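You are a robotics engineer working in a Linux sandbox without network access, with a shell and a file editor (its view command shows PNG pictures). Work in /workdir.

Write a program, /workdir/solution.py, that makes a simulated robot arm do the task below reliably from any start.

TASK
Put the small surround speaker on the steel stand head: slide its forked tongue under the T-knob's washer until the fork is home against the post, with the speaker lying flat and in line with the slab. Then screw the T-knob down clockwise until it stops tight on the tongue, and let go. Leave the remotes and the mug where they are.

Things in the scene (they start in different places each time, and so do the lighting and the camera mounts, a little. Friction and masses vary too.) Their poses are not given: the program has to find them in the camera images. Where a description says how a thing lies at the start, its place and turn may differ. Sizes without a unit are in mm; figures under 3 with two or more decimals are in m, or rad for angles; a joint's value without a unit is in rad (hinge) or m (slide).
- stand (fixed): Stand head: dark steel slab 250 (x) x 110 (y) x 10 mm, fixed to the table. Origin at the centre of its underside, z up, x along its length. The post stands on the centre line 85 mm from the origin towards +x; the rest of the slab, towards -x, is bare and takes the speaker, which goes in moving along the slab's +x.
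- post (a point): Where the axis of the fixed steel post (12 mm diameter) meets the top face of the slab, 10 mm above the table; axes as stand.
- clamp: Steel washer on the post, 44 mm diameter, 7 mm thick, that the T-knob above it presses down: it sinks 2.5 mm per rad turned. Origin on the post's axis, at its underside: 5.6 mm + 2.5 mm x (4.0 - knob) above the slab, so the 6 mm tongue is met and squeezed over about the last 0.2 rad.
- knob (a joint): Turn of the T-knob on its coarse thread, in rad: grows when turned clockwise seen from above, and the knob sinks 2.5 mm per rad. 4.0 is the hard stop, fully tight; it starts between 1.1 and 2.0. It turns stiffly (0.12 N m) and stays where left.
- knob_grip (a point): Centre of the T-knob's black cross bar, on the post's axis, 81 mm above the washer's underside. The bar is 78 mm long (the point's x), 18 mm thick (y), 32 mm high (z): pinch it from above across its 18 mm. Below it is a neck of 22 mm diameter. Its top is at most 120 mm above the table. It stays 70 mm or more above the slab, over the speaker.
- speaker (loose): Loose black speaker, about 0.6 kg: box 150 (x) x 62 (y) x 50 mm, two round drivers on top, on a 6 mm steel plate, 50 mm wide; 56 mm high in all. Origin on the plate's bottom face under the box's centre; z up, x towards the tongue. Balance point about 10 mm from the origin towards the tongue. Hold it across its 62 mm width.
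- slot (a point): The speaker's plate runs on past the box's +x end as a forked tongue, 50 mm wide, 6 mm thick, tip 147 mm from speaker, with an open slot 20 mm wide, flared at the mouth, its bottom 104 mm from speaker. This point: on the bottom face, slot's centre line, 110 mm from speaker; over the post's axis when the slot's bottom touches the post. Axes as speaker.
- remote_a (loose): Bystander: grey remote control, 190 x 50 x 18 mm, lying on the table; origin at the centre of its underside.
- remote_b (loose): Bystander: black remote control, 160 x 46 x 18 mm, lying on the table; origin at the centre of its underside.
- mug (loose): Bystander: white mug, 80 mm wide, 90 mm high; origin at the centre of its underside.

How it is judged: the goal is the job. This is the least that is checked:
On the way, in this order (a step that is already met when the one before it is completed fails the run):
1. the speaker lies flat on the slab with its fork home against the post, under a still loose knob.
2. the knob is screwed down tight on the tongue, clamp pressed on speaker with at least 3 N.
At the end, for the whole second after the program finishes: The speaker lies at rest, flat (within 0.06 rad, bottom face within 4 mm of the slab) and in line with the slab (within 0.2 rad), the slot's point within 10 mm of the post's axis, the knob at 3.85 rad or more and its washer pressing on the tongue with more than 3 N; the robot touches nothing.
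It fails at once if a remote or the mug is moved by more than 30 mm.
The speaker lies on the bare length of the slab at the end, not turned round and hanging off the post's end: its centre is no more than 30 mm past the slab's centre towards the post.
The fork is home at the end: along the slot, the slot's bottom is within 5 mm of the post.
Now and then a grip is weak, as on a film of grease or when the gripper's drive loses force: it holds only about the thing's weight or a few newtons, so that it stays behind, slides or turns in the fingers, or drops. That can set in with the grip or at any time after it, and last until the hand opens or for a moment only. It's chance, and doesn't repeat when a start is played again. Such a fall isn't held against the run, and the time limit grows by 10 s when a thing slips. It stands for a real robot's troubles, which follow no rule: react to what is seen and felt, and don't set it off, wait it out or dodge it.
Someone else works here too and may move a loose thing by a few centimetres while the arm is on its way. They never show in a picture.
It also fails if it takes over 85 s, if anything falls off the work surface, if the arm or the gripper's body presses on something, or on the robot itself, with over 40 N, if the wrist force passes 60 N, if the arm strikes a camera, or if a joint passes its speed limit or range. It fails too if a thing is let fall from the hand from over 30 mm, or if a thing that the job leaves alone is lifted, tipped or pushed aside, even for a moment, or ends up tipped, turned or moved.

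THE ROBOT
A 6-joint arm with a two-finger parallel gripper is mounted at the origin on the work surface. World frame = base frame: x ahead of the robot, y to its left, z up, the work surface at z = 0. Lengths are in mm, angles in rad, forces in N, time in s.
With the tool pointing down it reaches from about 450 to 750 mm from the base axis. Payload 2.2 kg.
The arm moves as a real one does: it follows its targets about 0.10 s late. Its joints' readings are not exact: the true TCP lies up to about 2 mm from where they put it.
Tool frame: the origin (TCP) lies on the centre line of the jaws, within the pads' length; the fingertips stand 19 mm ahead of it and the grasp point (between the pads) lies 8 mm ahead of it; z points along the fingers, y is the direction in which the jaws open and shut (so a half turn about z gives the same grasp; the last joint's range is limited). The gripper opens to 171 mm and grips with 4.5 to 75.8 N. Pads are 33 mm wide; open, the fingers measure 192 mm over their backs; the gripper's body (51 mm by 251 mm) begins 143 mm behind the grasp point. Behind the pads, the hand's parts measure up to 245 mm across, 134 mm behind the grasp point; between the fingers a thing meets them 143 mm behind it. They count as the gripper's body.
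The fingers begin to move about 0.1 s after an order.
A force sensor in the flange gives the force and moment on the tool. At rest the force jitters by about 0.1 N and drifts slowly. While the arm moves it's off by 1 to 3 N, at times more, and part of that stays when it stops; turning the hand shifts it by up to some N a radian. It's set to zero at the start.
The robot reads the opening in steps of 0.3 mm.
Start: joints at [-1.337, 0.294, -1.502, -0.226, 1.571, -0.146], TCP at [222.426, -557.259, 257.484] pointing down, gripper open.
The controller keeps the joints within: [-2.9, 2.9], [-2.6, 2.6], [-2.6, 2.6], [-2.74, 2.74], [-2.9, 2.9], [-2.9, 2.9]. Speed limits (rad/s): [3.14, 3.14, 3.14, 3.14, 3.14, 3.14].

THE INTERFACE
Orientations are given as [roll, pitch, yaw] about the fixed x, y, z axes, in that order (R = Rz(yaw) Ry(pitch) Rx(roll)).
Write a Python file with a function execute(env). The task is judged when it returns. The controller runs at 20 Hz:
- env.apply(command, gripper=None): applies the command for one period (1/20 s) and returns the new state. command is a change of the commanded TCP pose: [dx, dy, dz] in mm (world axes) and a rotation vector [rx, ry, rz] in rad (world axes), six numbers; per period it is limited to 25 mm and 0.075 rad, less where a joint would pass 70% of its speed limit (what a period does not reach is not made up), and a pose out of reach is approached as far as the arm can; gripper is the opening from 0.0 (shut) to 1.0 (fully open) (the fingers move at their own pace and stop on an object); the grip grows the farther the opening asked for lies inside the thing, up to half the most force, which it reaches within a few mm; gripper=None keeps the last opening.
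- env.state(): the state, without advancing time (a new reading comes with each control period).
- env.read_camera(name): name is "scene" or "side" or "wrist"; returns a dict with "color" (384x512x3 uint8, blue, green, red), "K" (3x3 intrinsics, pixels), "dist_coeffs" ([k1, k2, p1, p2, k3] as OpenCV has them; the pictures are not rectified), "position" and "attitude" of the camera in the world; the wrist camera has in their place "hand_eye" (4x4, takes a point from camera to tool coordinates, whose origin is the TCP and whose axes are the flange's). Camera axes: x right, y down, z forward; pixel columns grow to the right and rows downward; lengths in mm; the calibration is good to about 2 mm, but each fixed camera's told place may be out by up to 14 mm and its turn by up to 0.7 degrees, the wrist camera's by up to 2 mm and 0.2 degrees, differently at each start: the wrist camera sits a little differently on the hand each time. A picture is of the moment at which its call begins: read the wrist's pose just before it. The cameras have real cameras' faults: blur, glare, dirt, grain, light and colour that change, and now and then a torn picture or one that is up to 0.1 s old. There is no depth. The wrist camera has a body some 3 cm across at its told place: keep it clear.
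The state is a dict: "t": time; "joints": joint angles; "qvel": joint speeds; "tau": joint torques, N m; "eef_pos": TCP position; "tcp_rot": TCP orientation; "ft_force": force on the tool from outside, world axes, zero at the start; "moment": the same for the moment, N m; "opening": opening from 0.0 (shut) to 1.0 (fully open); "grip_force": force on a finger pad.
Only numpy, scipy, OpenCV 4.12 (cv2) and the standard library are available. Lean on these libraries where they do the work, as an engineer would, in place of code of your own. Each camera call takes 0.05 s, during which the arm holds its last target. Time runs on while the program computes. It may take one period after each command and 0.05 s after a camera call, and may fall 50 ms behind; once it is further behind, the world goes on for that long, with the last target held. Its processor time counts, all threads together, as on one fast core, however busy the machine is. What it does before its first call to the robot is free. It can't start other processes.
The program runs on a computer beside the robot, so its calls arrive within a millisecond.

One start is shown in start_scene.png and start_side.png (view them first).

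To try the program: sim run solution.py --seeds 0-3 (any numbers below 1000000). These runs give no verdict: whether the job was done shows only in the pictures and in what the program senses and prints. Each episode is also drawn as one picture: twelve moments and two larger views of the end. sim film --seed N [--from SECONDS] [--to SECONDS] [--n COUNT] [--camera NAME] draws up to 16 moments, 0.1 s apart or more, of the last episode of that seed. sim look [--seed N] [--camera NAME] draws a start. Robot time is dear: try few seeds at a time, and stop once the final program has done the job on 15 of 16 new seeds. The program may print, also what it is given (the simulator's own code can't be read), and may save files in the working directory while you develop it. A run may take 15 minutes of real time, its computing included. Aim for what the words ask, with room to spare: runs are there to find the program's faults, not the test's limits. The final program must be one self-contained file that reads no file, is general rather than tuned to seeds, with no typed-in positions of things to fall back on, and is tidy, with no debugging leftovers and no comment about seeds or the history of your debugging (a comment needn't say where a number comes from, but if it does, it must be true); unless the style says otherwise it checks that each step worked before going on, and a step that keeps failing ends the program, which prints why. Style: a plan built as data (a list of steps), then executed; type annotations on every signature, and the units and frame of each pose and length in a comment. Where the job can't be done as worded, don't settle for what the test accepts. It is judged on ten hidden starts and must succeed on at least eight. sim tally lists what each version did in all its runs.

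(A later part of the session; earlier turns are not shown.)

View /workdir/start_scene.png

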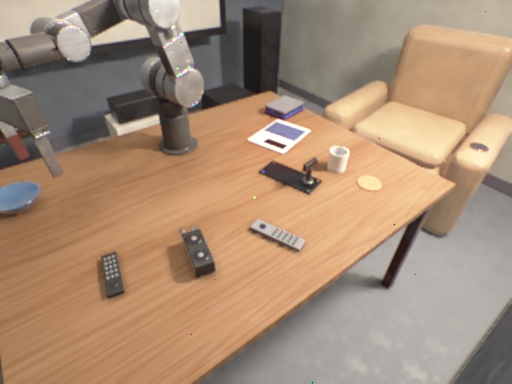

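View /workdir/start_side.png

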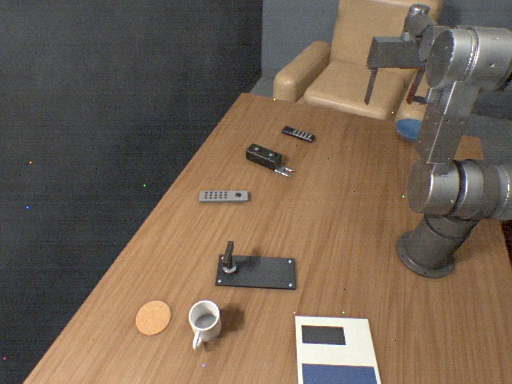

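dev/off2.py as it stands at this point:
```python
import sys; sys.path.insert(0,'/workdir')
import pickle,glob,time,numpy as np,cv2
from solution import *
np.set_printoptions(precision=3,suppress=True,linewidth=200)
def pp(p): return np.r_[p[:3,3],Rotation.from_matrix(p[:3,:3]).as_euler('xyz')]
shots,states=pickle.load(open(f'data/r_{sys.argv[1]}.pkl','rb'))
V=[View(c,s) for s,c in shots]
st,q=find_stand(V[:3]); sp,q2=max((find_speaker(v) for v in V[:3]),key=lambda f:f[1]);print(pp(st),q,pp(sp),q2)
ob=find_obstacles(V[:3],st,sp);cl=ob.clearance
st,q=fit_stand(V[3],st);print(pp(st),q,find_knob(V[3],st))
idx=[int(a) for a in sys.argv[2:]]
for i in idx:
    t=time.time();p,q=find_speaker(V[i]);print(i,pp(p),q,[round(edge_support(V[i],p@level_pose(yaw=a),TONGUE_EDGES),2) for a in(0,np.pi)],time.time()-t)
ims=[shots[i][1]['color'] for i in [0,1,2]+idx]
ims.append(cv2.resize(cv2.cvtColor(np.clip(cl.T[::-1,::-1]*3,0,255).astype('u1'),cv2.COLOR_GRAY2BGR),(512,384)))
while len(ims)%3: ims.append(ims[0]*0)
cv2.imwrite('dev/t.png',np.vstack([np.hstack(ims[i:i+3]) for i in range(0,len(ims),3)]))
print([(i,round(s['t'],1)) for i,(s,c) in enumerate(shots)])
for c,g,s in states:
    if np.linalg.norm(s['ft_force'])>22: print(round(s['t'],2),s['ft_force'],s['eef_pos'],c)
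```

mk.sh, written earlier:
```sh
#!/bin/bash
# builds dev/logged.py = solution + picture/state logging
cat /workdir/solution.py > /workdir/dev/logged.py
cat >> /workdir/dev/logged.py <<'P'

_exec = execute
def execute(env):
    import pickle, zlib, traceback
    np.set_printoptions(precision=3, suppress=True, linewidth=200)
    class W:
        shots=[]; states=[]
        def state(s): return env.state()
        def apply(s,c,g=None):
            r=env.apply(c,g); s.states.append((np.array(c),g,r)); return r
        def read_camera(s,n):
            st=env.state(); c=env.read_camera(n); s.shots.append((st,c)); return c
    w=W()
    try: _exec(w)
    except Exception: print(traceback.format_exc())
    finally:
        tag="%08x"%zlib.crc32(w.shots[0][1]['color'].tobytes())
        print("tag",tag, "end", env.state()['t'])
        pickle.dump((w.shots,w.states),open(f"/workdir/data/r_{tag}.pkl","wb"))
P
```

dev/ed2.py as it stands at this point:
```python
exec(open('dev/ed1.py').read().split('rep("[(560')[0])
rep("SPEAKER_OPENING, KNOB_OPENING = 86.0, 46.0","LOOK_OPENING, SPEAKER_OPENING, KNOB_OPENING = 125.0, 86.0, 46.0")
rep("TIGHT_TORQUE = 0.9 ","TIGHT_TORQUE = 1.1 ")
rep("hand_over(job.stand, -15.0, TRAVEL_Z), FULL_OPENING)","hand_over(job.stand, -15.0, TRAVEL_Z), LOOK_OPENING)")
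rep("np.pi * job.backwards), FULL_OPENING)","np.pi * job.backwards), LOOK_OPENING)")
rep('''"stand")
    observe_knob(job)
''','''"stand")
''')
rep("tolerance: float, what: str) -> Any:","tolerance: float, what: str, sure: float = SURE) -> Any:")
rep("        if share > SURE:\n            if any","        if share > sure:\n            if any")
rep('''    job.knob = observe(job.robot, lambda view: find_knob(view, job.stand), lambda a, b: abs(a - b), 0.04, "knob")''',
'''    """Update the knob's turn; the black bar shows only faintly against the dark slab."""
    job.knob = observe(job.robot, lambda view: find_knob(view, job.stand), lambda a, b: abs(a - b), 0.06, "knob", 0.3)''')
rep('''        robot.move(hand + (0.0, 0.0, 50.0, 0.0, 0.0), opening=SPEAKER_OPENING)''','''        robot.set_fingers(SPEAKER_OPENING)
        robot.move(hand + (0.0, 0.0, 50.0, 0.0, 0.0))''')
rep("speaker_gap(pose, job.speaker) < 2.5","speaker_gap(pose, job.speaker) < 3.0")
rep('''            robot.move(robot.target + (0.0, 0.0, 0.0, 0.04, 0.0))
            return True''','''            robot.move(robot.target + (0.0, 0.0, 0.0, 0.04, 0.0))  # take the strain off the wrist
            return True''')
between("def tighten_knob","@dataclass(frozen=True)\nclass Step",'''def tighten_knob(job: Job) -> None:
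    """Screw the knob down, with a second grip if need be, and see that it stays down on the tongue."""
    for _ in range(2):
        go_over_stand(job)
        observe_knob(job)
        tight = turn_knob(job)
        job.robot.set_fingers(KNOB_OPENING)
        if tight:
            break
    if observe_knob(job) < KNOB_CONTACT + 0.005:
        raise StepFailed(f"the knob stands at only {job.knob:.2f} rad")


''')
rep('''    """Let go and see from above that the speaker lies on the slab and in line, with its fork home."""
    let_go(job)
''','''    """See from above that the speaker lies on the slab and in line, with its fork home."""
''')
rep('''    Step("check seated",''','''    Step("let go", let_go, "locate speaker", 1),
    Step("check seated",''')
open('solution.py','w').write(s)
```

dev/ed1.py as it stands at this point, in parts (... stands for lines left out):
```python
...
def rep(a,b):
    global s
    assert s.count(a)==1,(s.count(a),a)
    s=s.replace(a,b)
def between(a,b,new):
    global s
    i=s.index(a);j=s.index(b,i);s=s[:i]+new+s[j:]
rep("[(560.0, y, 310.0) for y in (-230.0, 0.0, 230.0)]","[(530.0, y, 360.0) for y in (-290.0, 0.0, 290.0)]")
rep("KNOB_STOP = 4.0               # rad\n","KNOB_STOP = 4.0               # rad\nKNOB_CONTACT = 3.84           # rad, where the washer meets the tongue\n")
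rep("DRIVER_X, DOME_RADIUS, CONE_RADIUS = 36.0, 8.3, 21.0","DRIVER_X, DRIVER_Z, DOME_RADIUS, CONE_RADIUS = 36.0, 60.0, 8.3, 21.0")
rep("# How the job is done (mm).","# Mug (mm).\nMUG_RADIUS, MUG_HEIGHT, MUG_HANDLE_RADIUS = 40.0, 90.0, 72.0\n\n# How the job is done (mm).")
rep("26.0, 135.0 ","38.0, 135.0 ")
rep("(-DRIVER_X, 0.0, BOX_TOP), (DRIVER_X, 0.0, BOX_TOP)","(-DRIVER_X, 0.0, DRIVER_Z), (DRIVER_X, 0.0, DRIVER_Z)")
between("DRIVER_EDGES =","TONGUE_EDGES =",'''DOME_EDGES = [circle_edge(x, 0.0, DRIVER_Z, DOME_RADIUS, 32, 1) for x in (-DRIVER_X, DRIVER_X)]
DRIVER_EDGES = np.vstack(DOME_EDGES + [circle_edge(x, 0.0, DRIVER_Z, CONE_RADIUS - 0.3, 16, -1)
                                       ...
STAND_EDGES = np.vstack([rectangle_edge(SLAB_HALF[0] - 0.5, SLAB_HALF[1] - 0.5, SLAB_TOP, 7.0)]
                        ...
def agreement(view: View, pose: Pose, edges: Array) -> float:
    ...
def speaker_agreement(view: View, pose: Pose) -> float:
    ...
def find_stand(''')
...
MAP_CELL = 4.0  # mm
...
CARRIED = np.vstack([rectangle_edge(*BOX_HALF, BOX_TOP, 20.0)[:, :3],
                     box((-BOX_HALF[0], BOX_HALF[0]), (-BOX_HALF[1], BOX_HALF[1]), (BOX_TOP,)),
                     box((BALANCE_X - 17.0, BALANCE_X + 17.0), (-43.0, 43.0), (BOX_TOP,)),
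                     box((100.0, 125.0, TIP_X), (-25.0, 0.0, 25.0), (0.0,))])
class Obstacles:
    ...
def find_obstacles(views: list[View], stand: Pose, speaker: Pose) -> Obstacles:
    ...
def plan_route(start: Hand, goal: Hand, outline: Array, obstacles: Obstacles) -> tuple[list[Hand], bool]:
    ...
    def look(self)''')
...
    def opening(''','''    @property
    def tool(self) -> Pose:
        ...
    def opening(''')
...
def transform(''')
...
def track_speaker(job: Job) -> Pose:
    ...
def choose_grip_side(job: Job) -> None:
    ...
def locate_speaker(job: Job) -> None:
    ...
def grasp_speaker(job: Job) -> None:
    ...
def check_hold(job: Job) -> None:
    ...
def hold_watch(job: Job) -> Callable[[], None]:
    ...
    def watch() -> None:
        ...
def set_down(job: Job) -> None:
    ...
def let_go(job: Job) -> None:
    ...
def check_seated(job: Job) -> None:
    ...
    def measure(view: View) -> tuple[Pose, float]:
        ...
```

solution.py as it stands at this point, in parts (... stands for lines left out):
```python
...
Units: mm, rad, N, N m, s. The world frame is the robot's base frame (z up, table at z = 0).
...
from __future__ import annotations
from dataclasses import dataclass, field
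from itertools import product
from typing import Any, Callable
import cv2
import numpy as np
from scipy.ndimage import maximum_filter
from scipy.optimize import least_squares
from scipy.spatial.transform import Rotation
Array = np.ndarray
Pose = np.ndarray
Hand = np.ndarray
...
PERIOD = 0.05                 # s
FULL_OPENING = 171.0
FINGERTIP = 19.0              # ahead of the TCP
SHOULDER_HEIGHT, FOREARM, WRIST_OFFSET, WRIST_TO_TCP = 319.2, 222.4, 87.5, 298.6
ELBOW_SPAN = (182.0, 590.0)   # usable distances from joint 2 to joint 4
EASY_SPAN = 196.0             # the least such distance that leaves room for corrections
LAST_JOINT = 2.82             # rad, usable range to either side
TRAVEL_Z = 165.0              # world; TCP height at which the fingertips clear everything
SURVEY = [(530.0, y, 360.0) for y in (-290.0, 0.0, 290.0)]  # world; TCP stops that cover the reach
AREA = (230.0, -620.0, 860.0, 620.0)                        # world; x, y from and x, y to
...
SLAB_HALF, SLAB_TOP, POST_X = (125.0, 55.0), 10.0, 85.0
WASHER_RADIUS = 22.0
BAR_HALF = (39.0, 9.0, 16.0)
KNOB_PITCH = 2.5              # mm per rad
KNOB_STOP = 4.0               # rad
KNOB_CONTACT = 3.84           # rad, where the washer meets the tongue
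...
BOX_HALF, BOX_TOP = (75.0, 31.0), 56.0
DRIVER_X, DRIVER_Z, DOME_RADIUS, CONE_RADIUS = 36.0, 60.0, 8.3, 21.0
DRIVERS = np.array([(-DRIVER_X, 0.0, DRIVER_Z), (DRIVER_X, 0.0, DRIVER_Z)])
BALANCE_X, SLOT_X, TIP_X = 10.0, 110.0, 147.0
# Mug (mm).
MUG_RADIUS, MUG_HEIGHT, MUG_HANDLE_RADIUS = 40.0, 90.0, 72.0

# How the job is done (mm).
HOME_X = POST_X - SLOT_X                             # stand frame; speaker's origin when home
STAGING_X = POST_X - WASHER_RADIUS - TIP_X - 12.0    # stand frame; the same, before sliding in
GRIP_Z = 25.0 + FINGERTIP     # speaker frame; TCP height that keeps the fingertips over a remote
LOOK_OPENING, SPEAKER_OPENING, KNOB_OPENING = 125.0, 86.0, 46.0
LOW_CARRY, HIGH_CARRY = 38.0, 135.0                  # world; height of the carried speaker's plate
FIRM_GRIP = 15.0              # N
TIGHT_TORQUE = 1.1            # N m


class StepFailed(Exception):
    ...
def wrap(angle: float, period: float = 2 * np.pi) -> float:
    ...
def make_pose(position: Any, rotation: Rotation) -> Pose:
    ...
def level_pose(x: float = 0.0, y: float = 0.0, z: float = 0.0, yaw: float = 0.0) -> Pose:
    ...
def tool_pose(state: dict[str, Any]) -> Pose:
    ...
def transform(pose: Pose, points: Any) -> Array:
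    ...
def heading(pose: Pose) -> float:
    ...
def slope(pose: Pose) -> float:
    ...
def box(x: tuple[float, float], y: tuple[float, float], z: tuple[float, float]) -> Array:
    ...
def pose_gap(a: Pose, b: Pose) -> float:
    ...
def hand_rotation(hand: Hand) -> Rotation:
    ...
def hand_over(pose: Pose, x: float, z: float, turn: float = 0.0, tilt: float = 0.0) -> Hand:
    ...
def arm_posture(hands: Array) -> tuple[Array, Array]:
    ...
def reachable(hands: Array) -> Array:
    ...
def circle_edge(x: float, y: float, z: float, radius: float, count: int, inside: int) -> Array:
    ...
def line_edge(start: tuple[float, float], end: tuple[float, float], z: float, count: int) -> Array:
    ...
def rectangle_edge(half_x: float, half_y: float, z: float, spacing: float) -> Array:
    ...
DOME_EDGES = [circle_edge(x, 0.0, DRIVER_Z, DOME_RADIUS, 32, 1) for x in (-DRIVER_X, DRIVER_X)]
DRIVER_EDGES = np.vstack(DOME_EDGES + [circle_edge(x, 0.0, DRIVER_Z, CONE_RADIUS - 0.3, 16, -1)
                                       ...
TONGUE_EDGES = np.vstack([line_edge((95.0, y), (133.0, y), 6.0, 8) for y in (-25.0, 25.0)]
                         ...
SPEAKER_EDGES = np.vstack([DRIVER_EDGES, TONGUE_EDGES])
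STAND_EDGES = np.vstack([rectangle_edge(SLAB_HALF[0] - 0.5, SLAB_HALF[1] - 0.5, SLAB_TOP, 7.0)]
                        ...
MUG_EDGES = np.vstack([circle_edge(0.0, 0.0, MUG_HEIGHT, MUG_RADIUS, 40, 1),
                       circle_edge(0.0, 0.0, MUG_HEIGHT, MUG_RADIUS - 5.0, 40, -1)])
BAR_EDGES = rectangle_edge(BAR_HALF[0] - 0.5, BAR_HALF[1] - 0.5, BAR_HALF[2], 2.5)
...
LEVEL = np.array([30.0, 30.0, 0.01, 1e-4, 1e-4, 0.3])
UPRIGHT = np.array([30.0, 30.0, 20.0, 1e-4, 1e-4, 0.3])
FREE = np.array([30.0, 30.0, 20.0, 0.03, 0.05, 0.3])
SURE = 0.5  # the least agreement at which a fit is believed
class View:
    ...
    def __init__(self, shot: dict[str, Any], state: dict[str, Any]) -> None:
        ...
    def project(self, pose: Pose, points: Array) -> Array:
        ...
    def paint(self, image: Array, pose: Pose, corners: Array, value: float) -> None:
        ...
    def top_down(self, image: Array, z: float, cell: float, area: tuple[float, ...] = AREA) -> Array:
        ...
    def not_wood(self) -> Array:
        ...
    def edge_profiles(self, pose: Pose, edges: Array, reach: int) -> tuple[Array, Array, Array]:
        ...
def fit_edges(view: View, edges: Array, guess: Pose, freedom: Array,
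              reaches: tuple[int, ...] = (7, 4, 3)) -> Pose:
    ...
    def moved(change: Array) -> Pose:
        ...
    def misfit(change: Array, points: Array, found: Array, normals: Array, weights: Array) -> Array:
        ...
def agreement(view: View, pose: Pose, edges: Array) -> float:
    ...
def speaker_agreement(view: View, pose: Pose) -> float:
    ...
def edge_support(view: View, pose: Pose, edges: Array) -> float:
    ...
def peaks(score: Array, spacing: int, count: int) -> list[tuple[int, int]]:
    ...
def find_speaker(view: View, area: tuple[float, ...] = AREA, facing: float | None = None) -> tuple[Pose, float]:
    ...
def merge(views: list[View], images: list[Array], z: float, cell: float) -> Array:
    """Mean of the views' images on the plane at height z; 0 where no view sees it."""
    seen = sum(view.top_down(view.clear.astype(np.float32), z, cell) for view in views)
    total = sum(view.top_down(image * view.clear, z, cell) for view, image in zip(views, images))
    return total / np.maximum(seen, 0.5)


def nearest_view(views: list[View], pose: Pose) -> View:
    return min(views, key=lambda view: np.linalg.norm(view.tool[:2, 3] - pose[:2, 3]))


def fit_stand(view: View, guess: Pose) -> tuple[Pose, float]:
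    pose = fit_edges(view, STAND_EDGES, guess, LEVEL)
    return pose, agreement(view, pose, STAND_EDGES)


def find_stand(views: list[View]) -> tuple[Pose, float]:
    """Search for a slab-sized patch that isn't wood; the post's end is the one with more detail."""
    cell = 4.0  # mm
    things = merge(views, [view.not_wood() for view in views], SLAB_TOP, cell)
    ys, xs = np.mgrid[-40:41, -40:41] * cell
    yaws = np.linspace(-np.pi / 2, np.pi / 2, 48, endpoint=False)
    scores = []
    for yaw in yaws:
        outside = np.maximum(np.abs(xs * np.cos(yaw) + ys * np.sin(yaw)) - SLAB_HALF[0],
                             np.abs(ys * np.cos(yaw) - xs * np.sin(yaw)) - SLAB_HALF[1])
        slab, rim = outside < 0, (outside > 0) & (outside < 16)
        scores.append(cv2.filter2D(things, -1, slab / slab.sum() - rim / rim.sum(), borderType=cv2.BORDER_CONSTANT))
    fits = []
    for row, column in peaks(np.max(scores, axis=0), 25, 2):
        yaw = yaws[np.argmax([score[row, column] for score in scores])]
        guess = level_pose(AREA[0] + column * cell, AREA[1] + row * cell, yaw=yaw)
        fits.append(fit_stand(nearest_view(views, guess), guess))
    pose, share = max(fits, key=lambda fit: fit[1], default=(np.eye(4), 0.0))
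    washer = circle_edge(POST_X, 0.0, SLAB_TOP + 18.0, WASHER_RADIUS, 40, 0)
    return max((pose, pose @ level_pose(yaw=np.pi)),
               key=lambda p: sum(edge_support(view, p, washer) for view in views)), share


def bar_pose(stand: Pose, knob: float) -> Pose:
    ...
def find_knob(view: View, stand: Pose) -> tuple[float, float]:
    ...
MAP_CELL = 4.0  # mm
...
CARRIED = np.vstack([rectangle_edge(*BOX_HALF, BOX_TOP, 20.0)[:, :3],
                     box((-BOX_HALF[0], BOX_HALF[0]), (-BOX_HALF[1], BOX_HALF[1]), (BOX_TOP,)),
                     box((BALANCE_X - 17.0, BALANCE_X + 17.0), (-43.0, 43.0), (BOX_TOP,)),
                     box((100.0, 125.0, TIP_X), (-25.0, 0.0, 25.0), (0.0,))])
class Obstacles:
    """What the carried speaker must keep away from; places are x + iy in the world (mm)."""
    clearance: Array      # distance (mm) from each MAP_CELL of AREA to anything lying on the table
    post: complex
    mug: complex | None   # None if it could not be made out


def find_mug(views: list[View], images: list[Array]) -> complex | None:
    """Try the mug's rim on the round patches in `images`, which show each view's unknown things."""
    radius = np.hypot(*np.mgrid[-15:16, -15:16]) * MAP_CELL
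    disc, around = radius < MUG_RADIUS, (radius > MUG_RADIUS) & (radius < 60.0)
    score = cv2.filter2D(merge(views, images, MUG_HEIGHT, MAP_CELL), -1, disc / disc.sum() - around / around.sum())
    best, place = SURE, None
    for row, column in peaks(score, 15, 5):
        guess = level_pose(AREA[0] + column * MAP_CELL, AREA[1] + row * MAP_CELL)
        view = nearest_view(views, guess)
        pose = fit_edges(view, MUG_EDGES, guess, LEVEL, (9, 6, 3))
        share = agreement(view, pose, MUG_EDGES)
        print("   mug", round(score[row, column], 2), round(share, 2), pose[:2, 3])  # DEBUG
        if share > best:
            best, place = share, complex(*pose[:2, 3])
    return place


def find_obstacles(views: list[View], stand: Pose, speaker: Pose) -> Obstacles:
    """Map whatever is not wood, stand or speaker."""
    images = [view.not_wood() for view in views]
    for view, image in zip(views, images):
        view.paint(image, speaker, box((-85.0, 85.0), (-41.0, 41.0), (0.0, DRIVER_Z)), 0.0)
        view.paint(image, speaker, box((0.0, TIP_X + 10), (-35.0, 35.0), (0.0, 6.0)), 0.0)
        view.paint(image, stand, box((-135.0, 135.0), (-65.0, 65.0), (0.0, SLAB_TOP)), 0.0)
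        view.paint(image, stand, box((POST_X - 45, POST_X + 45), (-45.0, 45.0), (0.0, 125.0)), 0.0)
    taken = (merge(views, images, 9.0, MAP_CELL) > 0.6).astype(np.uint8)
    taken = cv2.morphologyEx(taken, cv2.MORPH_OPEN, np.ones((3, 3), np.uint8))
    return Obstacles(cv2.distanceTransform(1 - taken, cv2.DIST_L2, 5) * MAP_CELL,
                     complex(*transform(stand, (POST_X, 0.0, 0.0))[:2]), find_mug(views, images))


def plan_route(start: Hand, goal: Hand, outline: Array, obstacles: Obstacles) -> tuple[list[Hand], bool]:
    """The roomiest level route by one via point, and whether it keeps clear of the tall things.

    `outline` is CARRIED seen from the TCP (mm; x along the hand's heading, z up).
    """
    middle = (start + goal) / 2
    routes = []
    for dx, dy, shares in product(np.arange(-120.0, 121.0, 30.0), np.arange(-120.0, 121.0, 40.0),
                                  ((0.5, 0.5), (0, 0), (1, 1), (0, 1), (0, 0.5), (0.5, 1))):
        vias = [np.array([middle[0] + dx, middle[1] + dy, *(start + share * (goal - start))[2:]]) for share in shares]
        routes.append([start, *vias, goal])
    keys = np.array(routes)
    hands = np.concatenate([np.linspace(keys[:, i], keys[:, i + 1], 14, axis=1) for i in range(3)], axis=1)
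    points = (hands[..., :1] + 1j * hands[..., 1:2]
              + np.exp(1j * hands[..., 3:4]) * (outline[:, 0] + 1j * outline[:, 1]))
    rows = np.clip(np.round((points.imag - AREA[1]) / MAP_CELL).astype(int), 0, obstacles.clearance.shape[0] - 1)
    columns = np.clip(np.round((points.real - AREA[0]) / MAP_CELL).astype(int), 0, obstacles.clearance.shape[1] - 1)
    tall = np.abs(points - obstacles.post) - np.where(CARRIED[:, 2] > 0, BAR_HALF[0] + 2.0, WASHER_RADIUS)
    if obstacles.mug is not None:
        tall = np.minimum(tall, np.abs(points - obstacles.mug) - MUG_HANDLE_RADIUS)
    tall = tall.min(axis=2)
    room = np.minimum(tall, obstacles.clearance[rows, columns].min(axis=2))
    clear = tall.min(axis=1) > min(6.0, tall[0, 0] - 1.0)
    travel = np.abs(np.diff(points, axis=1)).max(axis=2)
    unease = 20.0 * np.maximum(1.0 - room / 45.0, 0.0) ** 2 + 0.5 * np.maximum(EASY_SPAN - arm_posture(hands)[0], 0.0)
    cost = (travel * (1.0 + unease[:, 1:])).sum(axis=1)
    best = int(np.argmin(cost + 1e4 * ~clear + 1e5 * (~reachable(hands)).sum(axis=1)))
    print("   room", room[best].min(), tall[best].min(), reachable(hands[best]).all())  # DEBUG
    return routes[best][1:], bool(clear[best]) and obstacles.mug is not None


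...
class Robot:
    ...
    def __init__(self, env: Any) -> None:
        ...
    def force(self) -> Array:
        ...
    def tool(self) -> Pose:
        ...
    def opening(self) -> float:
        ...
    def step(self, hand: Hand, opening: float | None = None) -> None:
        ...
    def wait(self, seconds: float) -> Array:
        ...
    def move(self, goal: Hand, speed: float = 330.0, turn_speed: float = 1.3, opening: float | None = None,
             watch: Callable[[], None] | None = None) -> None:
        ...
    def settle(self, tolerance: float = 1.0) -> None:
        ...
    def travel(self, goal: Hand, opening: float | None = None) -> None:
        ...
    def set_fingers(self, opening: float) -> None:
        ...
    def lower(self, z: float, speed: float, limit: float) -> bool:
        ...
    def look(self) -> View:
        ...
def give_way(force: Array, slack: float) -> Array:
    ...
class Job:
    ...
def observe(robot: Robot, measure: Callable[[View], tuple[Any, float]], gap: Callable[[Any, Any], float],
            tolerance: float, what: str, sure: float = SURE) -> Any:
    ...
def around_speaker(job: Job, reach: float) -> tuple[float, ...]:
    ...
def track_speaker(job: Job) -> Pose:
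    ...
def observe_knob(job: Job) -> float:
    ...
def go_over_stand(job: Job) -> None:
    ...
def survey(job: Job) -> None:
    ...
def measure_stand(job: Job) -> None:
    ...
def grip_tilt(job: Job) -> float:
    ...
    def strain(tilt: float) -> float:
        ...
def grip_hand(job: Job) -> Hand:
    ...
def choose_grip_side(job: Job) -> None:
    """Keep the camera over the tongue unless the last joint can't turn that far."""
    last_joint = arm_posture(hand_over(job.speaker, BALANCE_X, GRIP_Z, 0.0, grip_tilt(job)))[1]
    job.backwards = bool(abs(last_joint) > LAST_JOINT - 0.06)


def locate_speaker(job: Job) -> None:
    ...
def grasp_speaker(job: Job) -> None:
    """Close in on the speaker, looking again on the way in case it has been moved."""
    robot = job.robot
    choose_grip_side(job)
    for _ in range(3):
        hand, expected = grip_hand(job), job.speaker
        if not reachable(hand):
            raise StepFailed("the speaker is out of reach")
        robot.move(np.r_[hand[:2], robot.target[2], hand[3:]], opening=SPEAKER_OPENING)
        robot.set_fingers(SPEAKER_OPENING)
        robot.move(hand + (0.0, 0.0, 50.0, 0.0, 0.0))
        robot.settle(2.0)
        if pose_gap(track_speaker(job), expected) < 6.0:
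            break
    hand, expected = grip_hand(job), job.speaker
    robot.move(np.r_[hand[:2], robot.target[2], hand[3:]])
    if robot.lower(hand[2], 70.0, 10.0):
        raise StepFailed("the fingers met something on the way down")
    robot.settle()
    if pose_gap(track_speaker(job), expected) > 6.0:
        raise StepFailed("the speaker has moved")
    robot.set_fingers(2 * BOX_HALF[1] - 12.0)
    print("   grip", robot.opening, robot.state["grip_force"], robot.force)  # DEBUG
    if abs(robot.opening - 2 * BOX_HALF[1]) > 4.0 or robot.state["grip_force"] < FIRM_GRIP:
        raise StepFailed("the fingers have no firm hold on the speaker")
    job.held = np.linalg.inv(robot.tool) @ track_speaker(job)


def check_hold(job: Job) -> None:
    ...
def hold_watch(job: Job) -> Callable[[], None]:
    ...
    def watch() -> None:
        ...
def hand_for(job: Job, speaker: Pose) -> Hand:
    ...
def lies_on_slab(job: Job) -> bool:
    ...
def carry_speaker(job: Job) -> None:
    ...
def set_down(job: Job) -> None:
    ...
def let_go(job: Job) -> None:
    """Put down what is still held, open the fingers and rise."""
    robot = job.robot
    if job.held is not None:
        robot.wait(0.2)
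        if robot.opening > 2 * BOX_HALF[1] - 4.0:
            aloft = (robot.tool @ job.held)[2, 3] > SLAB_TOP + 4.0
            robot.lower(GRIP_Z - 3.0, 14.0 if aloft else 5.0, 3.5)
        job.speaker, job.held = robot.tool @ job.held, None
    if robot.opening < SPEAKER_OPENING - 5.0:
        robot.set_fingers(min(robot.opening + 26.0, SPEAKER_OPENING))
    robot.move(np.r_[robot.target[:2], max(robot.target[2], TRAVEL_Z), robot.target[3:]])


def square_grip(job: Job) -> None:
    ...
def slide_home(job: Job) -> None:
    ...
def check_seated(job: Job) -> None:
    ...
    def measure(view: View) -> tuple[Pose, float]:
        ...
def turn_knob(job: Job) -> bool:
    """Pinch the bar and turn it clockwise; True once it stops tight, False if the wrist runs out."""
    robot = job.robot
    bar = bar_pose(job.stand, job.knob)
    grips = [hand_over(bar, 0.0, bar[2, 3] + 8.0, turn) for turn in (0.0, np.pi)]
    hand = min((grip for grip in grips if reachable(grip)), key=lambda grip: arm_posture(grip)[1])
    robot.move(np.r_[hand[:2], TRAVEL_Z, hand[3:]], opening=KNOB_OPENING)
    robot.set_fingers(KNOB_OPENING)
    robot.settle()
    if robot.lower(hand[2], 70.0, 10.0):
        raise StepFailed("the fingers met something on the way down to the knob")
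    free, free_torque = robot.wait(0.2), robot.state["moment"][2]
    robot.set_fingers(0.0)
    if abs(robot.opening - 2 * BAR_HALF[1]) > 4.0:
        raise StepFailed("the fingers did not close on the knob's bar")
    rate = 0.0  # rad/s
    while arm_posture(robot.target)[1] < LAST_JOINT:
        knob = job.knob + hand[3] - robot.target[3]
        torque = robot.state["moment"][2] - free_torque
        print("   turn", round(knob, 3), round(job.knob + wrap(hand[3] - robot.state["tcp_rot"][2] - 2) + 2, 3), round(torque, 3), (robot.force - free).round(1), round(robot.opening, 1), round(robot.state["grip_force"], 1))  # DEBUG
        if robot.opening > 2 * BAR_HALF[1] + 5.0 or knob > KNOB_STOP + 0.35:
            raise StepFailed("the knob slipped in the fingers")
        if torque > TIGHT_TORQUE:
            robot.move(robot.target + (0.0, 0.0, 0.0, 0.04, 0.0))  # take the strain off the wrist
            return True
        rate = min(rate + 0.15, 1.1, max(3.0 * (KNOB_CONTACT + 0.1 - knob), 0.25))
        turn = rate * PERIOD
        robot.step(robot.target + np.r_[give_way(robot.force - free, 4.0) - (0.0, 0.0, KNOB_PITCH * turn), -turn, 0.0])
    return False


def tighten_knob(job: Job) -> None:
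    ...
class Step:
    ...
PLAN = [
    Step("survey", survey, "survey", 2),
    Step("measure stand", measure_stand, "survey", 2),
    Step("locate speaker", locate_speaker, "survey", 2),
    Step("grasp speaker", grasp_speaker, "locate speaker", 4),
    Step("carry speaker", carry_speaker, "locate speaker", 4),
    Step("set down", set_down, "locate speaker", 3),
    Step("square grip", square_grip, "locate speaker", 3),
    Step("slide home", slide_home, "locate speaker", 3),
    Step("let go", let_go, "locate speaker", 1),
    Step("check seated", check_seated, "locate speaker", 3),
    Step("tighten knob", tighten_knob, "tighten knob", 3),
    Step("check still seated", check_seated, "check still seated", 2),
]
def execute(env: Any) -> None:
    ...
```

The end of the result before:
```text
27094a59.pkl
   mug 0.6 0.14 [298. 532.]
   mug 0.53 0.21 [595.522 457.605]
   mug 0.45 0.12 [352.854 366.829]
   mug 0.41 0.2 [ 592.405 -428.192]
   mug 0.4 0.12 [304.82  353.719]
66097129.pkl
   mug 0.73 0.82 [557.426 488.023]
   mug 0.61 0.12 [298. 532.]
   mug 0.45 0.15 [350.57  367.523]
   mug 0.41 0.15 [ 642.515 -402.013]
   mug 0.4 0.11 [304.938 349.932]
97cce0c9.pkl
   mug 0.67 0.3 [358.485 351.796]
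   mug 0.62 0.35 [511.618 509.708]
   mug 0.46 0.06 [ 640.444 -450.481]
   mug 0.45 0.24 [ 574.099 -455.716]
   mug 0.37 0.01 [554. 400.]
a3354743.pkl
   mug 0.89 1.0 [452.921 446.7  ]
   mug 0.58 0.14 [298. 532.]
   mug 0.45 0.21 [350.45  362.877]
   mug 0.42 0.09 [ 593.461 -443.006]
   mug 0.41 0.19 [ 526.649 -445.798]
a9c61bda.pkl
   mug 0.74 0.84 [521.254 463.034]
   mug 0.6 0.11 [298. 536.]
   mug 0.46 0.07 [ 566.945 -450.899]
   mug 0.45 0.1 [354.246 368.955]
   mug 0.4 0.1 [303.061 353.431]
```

```bash
cd /workdir; cat > dev/ed4.py <<'E'
exec(open('dev/ed1.py').read().split('rep("[(560')[0])
between("def find_mug","def find_obstacles",'''def find_mug(views: list[View]) -> complex | None:
    """Search for the mug's rim, a thin white ring."""
    cell = 2.0  # mm
    off_rim = np.abs(np.hypot(*np.mgrid[-24:25, -24:25]) * cell - (MUG_RADIUS - 2.5))
    rim, beside = off_rim < 2.5, (off_rim > 3.5) & (off_rim < 8.5)
    best, place = SURE, None
    for view in views:
        white = view.top_down(view.light - view.warmth / 2, MUG_HEIGHT, cell)
        score = cv2.filter2D(white, -1, rim / rim.sum() - beside / beside.sum())
        for row, column in peaks(score * view.top_down(view.clear, MUG_HEIGHT, cell), 25, 2):
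            pose = fit_edges(view, MUG_EDGES, level_pose(AREA[0] + column * cell, AREA[1] + row * cell), LEVEL, (3,))
            share = agreement(view, pose, MUG_EDGES)
            print("   mug", round(score[row, column], 2), round(share, 2), pose[:2, 3]) if share > 0.3 else 0  # DEBUG
            if share > best:
                best, place = share, complex(*pose[:2, 3])
    return place


''')
rep("find_mug(views, images)","find_mug(views)")
rep('''def nearest_view(views: list[View], pose: Pose) -> View:
    return min(views, key=lambda view: np.linalg.norm(view.tool[:2, 3] - pose[:2, 3]))


''','')
rep("        fits.append(fit_stand(nearest_view(views, guess), guess))","        nearest = min(views, key=lambda view: np.linalg.norm(view.tool[:2, 3] - guess[:2, 3]))\n        fits.append(fit_stand(nearest, guess))")
open('solution.py','w').write(s)
E
python3 dev/ed4.py; for f in data/r_*; do t=${f#data/r_}; echo $t; python3 dev/off2.py ${t%.pkl} | grep -E "mug|Error"; done
dev/mk.sh
sed 's/abs(last_joint) > LAST_JOINT - 0.06/abs(last_joint) > LAST_JOINT - 0.3/' dev/logged.py > dev/back.py
sed 's/r=env.apply(c,g);/st=env.state(); s.n=getattr(s,"n",0)+(st["grip_force"]>20 or getattr(s,"n",0)>0); g=(0.45 if s.n==55 else 0.29 if s.n==59 else g); r=env.apply(c,g);/' dev/logged.py > dev/drop.py
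sim run dev/back.py --seeds 17 > dev/log.txt;  sim run dev/drop.py --seeds 14 >> dev/log.txt; grep -v -E "^ +(turn|slide|hold|obs speaker) " dev/log.txt;  grep -E "^seed| hold" dev/log.txt | awk '/seed/{print} /hold/{printf "%s:%s/%s ", $2,$3,$4}'
```

```text
27094a59.pkl
66097129.pkl
97cce0c9.pkl
a3354743.pkl
a9c61bda.pkl
seed 17: ran (59.52 s, 0.42 s of it while the program computed)
  peaks (forces smoothed over 0.04 s; joint_speed as a share of its limit): {'wrist_N': 20.08, 'joint_speed': 0.44}
  printed:
    0.0 survey
       survey 0.9085365853658537 [ 539.163 -203.94    -0.   ] -0.08148754468797915 1.0 [478.191 245.558   0.457] 2.992546584276801
    6.05 measure stand
       obs stand 0.91 [ 537.797 -203.276   -0.      -0.      -0.      -0.085]
       obs stand 0.93 [ 537.33  -203.273   -0.      -0.      -0.      -0.085]
    9.18 locate speaker
    11.68 grasp speaker
       grip 61.65357017850892 37.828540205955505 [-2.914 -1.953  2.382]
    15.98 carry speaker
       room 13.759067011574686 13.759067011574686 True
       route [[471.42, 246.63, 82.71, -0.15, 0.0], [431.03, -94.25, 82.71, -3.23, 0.0], [431.03, -94.25, 82.71, -3.23, 0.0], [450.64, -195.12, 82.71, -3.23, 0.0]] False
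    25.73 set down
       down [ 3.938 -3.087 -0.029] [ 451.539 -196.32    56.232] [ 450.644 -195.121   55.716   -3.229    0.   ]
    26.73 square grip
       grip 61.65357017850892 37.87491023540497 [-2.528 -0.937  1.99 ]
       down [-1.442 -1.593 -2.589] [ 451.577 -196.178   55.82 ] [ 451.43  -196.396   56.163   -0.083    0.   ]
    39.23 slide home
    44.23 let go
    46.33 check seated
       seated -0.5122764783370428 0.6225002966621928 1.0883081111531805 0.003067112981967033
    46.83 tighten knob
       obs knob 0.78 1.113
       obs knob 0.79 1.112
       obs knob 0.65 3.87
       obs knob 0.65 3.872
    56.33 check still seated
       seated -0.5653711695070598 0.6446436974979093 1.0072871703647603 0.003136408721137534
    Done: the speaker is seated and the knob is tight at 3.87 rad.
    tag a3354743 end 58.1333
seed 17 drawn, picture: /workdir/pics/film_12_17.png
1 run
seed 14: ran (44.69 s, 0.69 s of it while the program computed)
  peaks (forces smoothed over 0.04 s; joint_speed as a share of its limit): {'wrist_N': 8.33, 'joint_speed': 0.44}
  printed:
    0.0 survey
       survey 0.8333333333333334 [443.44  178.199  -0.   ] 0.2131779399459271 1.0 [ 529.583 -290.199    0.031] 0.17458551791873364
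    6.05 measure stand
       obs stand 0.93 [443.73  177.23   -0.      0.     -0.      0.211]
       obs stand 0.93 [443.701 177.168  -0.      0.     -0.      0.212]
    8.2 locate speaker
    10.85 grasp speaker
       grip 61.65357017850892 37.89416313171387 [ 1.078 -0.72  -0.734]
    15.1 carry speaker
       room 12.302257810269552 12.302257810269552 True
       route [[539.85, -289.02, 82.32, 0.17, 0.12], [359.7, 54.92, 82.32, 0.21, 0.12], [359.7, 54.92, 82.32, 0.21, 0.12], [359.56, 158.87, 82.32, 0.21, 0.12]] False
    18.2 s, carry speaker: the grip on the speaker gave way
    29.95 locate speaker
    32.1 s, locate speaker: cannot make out the speaker
    32.1 survey
       survey 0.8309859154929577 [443.334 178.215  -0.   ] 0.21316438210155045 0.1875 [571.849 203.088  -9.543] -2.7303059471754083
    36.6 s, survey: cannot find the speaker
    36.6 survey
       survey 0.8450704225352113 [443.541 178.263  -0.   ] 0.2137122565079388 0.3125 [553.456 205.746 -15.856] 1.7915560202037712
    43.2 s, survey: cannot find the speaker
    Giving up: 'survey' failed 2 times.
    tag 27094a59 end 43.3917
seed 14 drawn, picture: /workdir/pics/film_13_14.png
1 run
seed 17: ran (59.52 s, 0.42 s of it while the program computed)
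16.48:1.0/0.05 16.98:1.0/0.16 17.48:1.0/0.23 17.93:1.0/0.25 18.03:1.0/0.24 18.53:1.0/0.27 19.03:1.0/0.36 19.53:1.0/0.32 20.03:1.0/0.23 20.53:1.0/0.15 21.03:1.0/0.28 21.53:1.0/0.21 22.03:1.0/0.18 22.53:1.0/0.19 23.03:1.0/0.15 23.53:1.0/0.18 24.03:1.0/0.18 24.53:1.0/0.18 25.03:1.0/0.21 25.73:1.0/0.23 26.73:1.0/0.2 38.33:1.0/0.06 39.23:1.0/0.02 seed 17 drawn, picture: /workdir/pics/film_12_17.png
seed 14: ran (44.69 s, 0.69 s of it while the program computed)
15.55:1.0/0.15 16.05:1.0/0.15 16.55:1.0/0.29 17.05:1.0/0.34 17.1:1.0/0.32 17.55:1.0/0.31 18.05:1.0/0.34 seed 14 drawn, picture: /workdir/pics/film_13_14.png
```

```bash
cd /workdir; cat > dev/m.py <<'E'
import sys; sys.path.insert(0,'/workdir')
import pickle,glob
from solution import *
ims=[]
for f in sorted(glob.glob('data/r_*')):
    shots,_=pickle.load(open(f,'rb'));s,c=shots[2];view=View(c,s);cell=2.
    off_rim = np.abs(np.hypot(*np.mgrid[-24:25, -24:25]) * cell - (MUG_RADIUS - 2.5))
    rim, beside = off_rim < 2.5, (off_rim > 3.5) & (off_rim < 8.5)
    white = view.top_down(view.light - view.warmth / 2, MUG_HEIGHT, cell)
    score = cv2.filter2D(white, -1, rim / rim.sum() - beside / beside.sum())*view.top_down(view.clear, MUG_HEIGHT, cell)
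    print([(r,c,round(float(score[r,c]),2)) for r,c in peaks(score,25,5)])
    ims.append(np.vstack([np.clip((white[300:]-3)*90,0,255),np.clip(score[300:]*600,0,255)]).astype('u1'))
cv2.imwrite('dev/t.png',np.hstack(ims))
E
python3 dev/m.py | sed 's/np.int64//g'
```

View /workdir/dev/t.png

View /workdir/pics/film_13_14.png

```text
[((294), (240), 0.72), ((593), (240), 0.67), ((334), (240), 0.41), ((350), (240), 0.39), ((377), (240), 0.39)]
[((294), (240), 0.76), ((593), (240), 0.68), ((312), (240), 0.42), ((286), (192), 0.42), ((288), (205), 0.41)]
[((546), (248), 0.75), ((281), (248), 0.7), ((564), (140), 0.45), ((560), (163), 0.42), ((306), (248), 0.41)]
[((593), (240), 0.63), ((294), (240), 0.6), ((533), (111), 0.49), ((347), (240), 0.38), ((537), (240), 0.37)]
[((294), (240), 0.68), ((593), (240), 0.62), ((316), (240), 0.42), ((265), (65), 0.41), ((271), (102), 0.41)]
```

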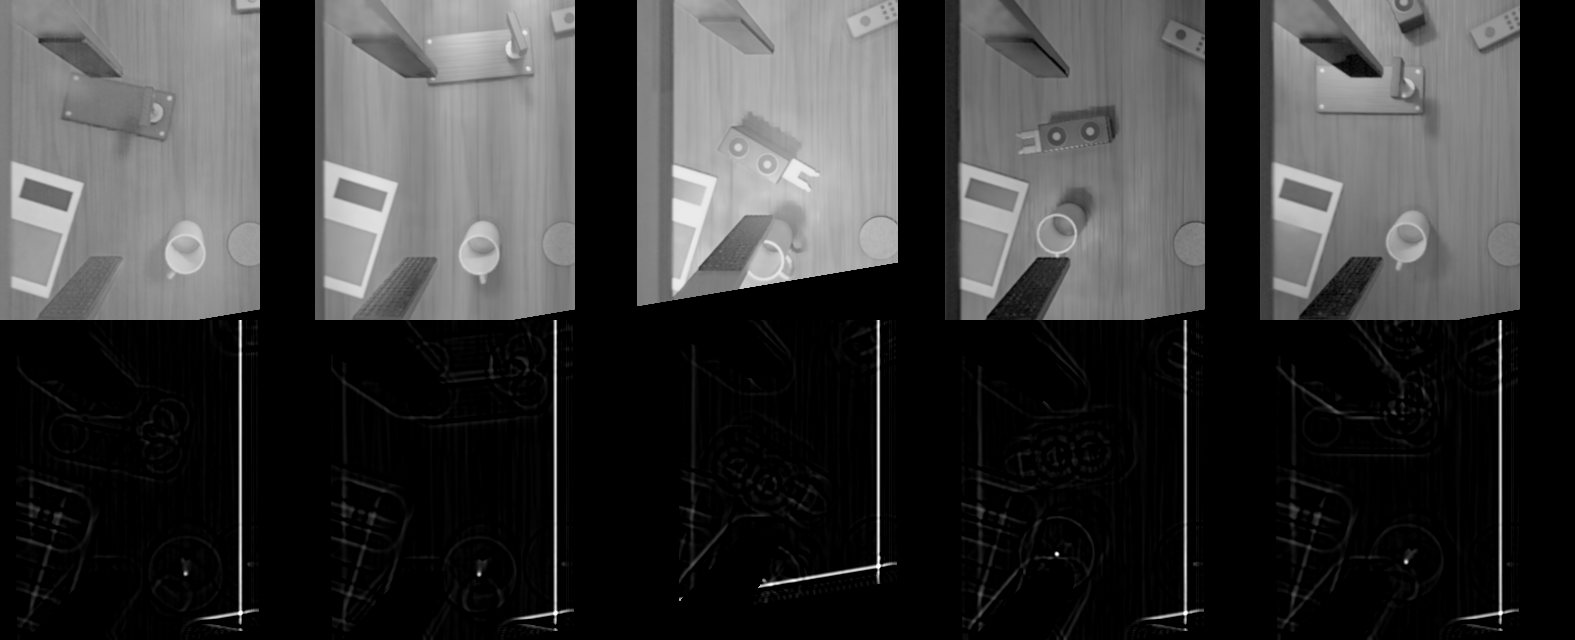

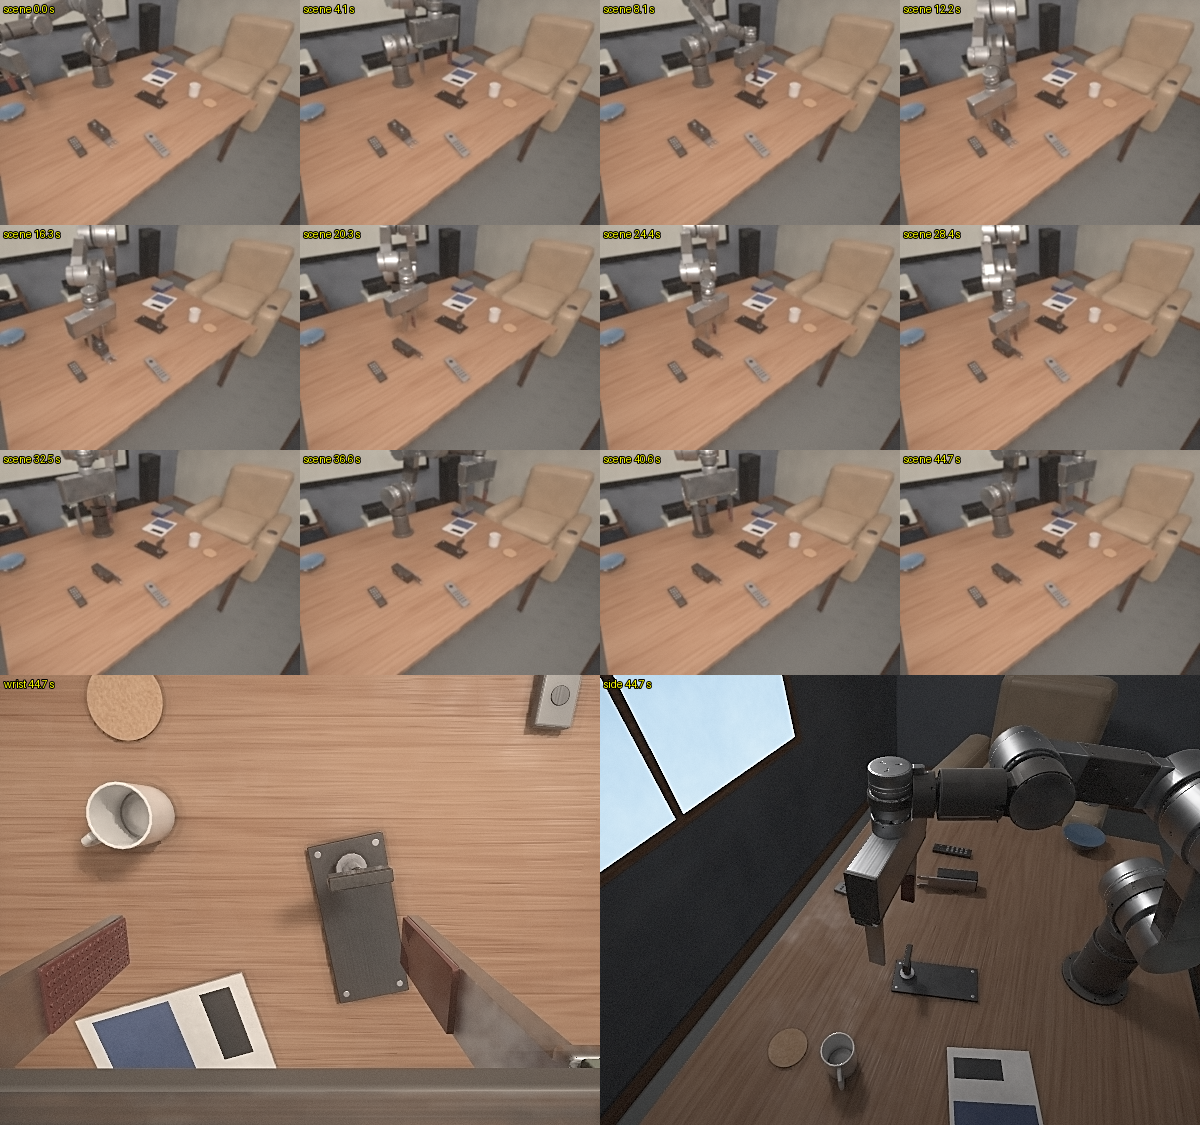

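```bash
cd /workdir; cat > dev/ed5.py <<'E'
exec(open('dev/ed1.py').read().split('rep("[(560')[0])
rep('''        white = view.top_down(view.light - view.warmth / 2, MUG_HEIGHT, cell)
        score = cv2.filter2D(white, -1, rim / rim.sum() - beside / beside.sum())
        for row, column in peaks(score * view.top_down(view.clear, MUG_HEIGHT, cell), 25, 2):''','''        white = view.light - view.warmth / 2
        white = view.top_down((white - np.median(white)) * view.clear, MUG_HEIGHT, cell)
        score = cv2.filter2D(white, -1, rim / rim.sum() - beside / beside.sum())
        for row, column in peaks(score, 25, 3):''')
rep("    best, place = SURE, None\n","    best, place = 0.4, None\n")
rep('''    if obstacles.mug is not None:
        tall = np.minimum(tall, np.abs(points - obstacles.mug) - MUG_HANDLE_RADIUS)
    tall = tall.min(axis=2)
    room = np.minimum(tall, obstacles.clearance[rows, columns].min(axis=2))
''','''    mapped = obstacles.clearance[rows, columns]
    if obstacles.mug is None:  # then anything on the map may be the mug
        to_mug = mapped - (MUG_HANDLE_RADIUS - MUG_RADIUS)
    else:
        to_mug = np.abs(points - obstacles.mug) - MUG_HANDLE_RADIUS
    tall = np.minimum(tall, to_mug).min(axis=2)
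    room = np.minimum(tall, mapped.min(axis=2))
''')
rep("bool(clear[best]) and obstacles.mug is not None","bool(clear[best])")
rep('''        robot.wait(0.2)
        if robot.opening >''','''        robot.set_fingers(GRIP_OPENING)
        if robot.opening >''')
rep("robot.set_fingers(2 * BOX_HALF[1] - 12.0)","robot.set_fingers(GRIP_OPENING)")
rep("LOOK_OPENING, SPEAKER_OPENING, KNOB_OPENING = 125.0, 86.0, 46.0","LOOK_OPENING, SPEAKER_OPENING, GRIP_OPENING, KNOB_OPENING = 125.0, 86.0, 50.0, 46.0")
open('solution.py','w').write(s)
E
python3 dev/ed5.py; for f in data/r_*; do t=${f#data/r_}; echo $t; python3 dev/off2.py ${t%.pkl} 2>&1| grep -E "mug|Error"; done
```

```text
27094a59.pkl
   mug 0.33 0.8 [600.19  486.754]
66097129.pkl
   mug 0.36 0.81 [557.287 487.942]
97cce0c9.pkl
   mug 0.22 0.95 [497.233 500.3  ]
a3354743.pkl
   mug 0.44 1.0 [452.908 446.704]
a9c61bda.pkl
   mug 0.37 0.86 [521.215 463.173]
```

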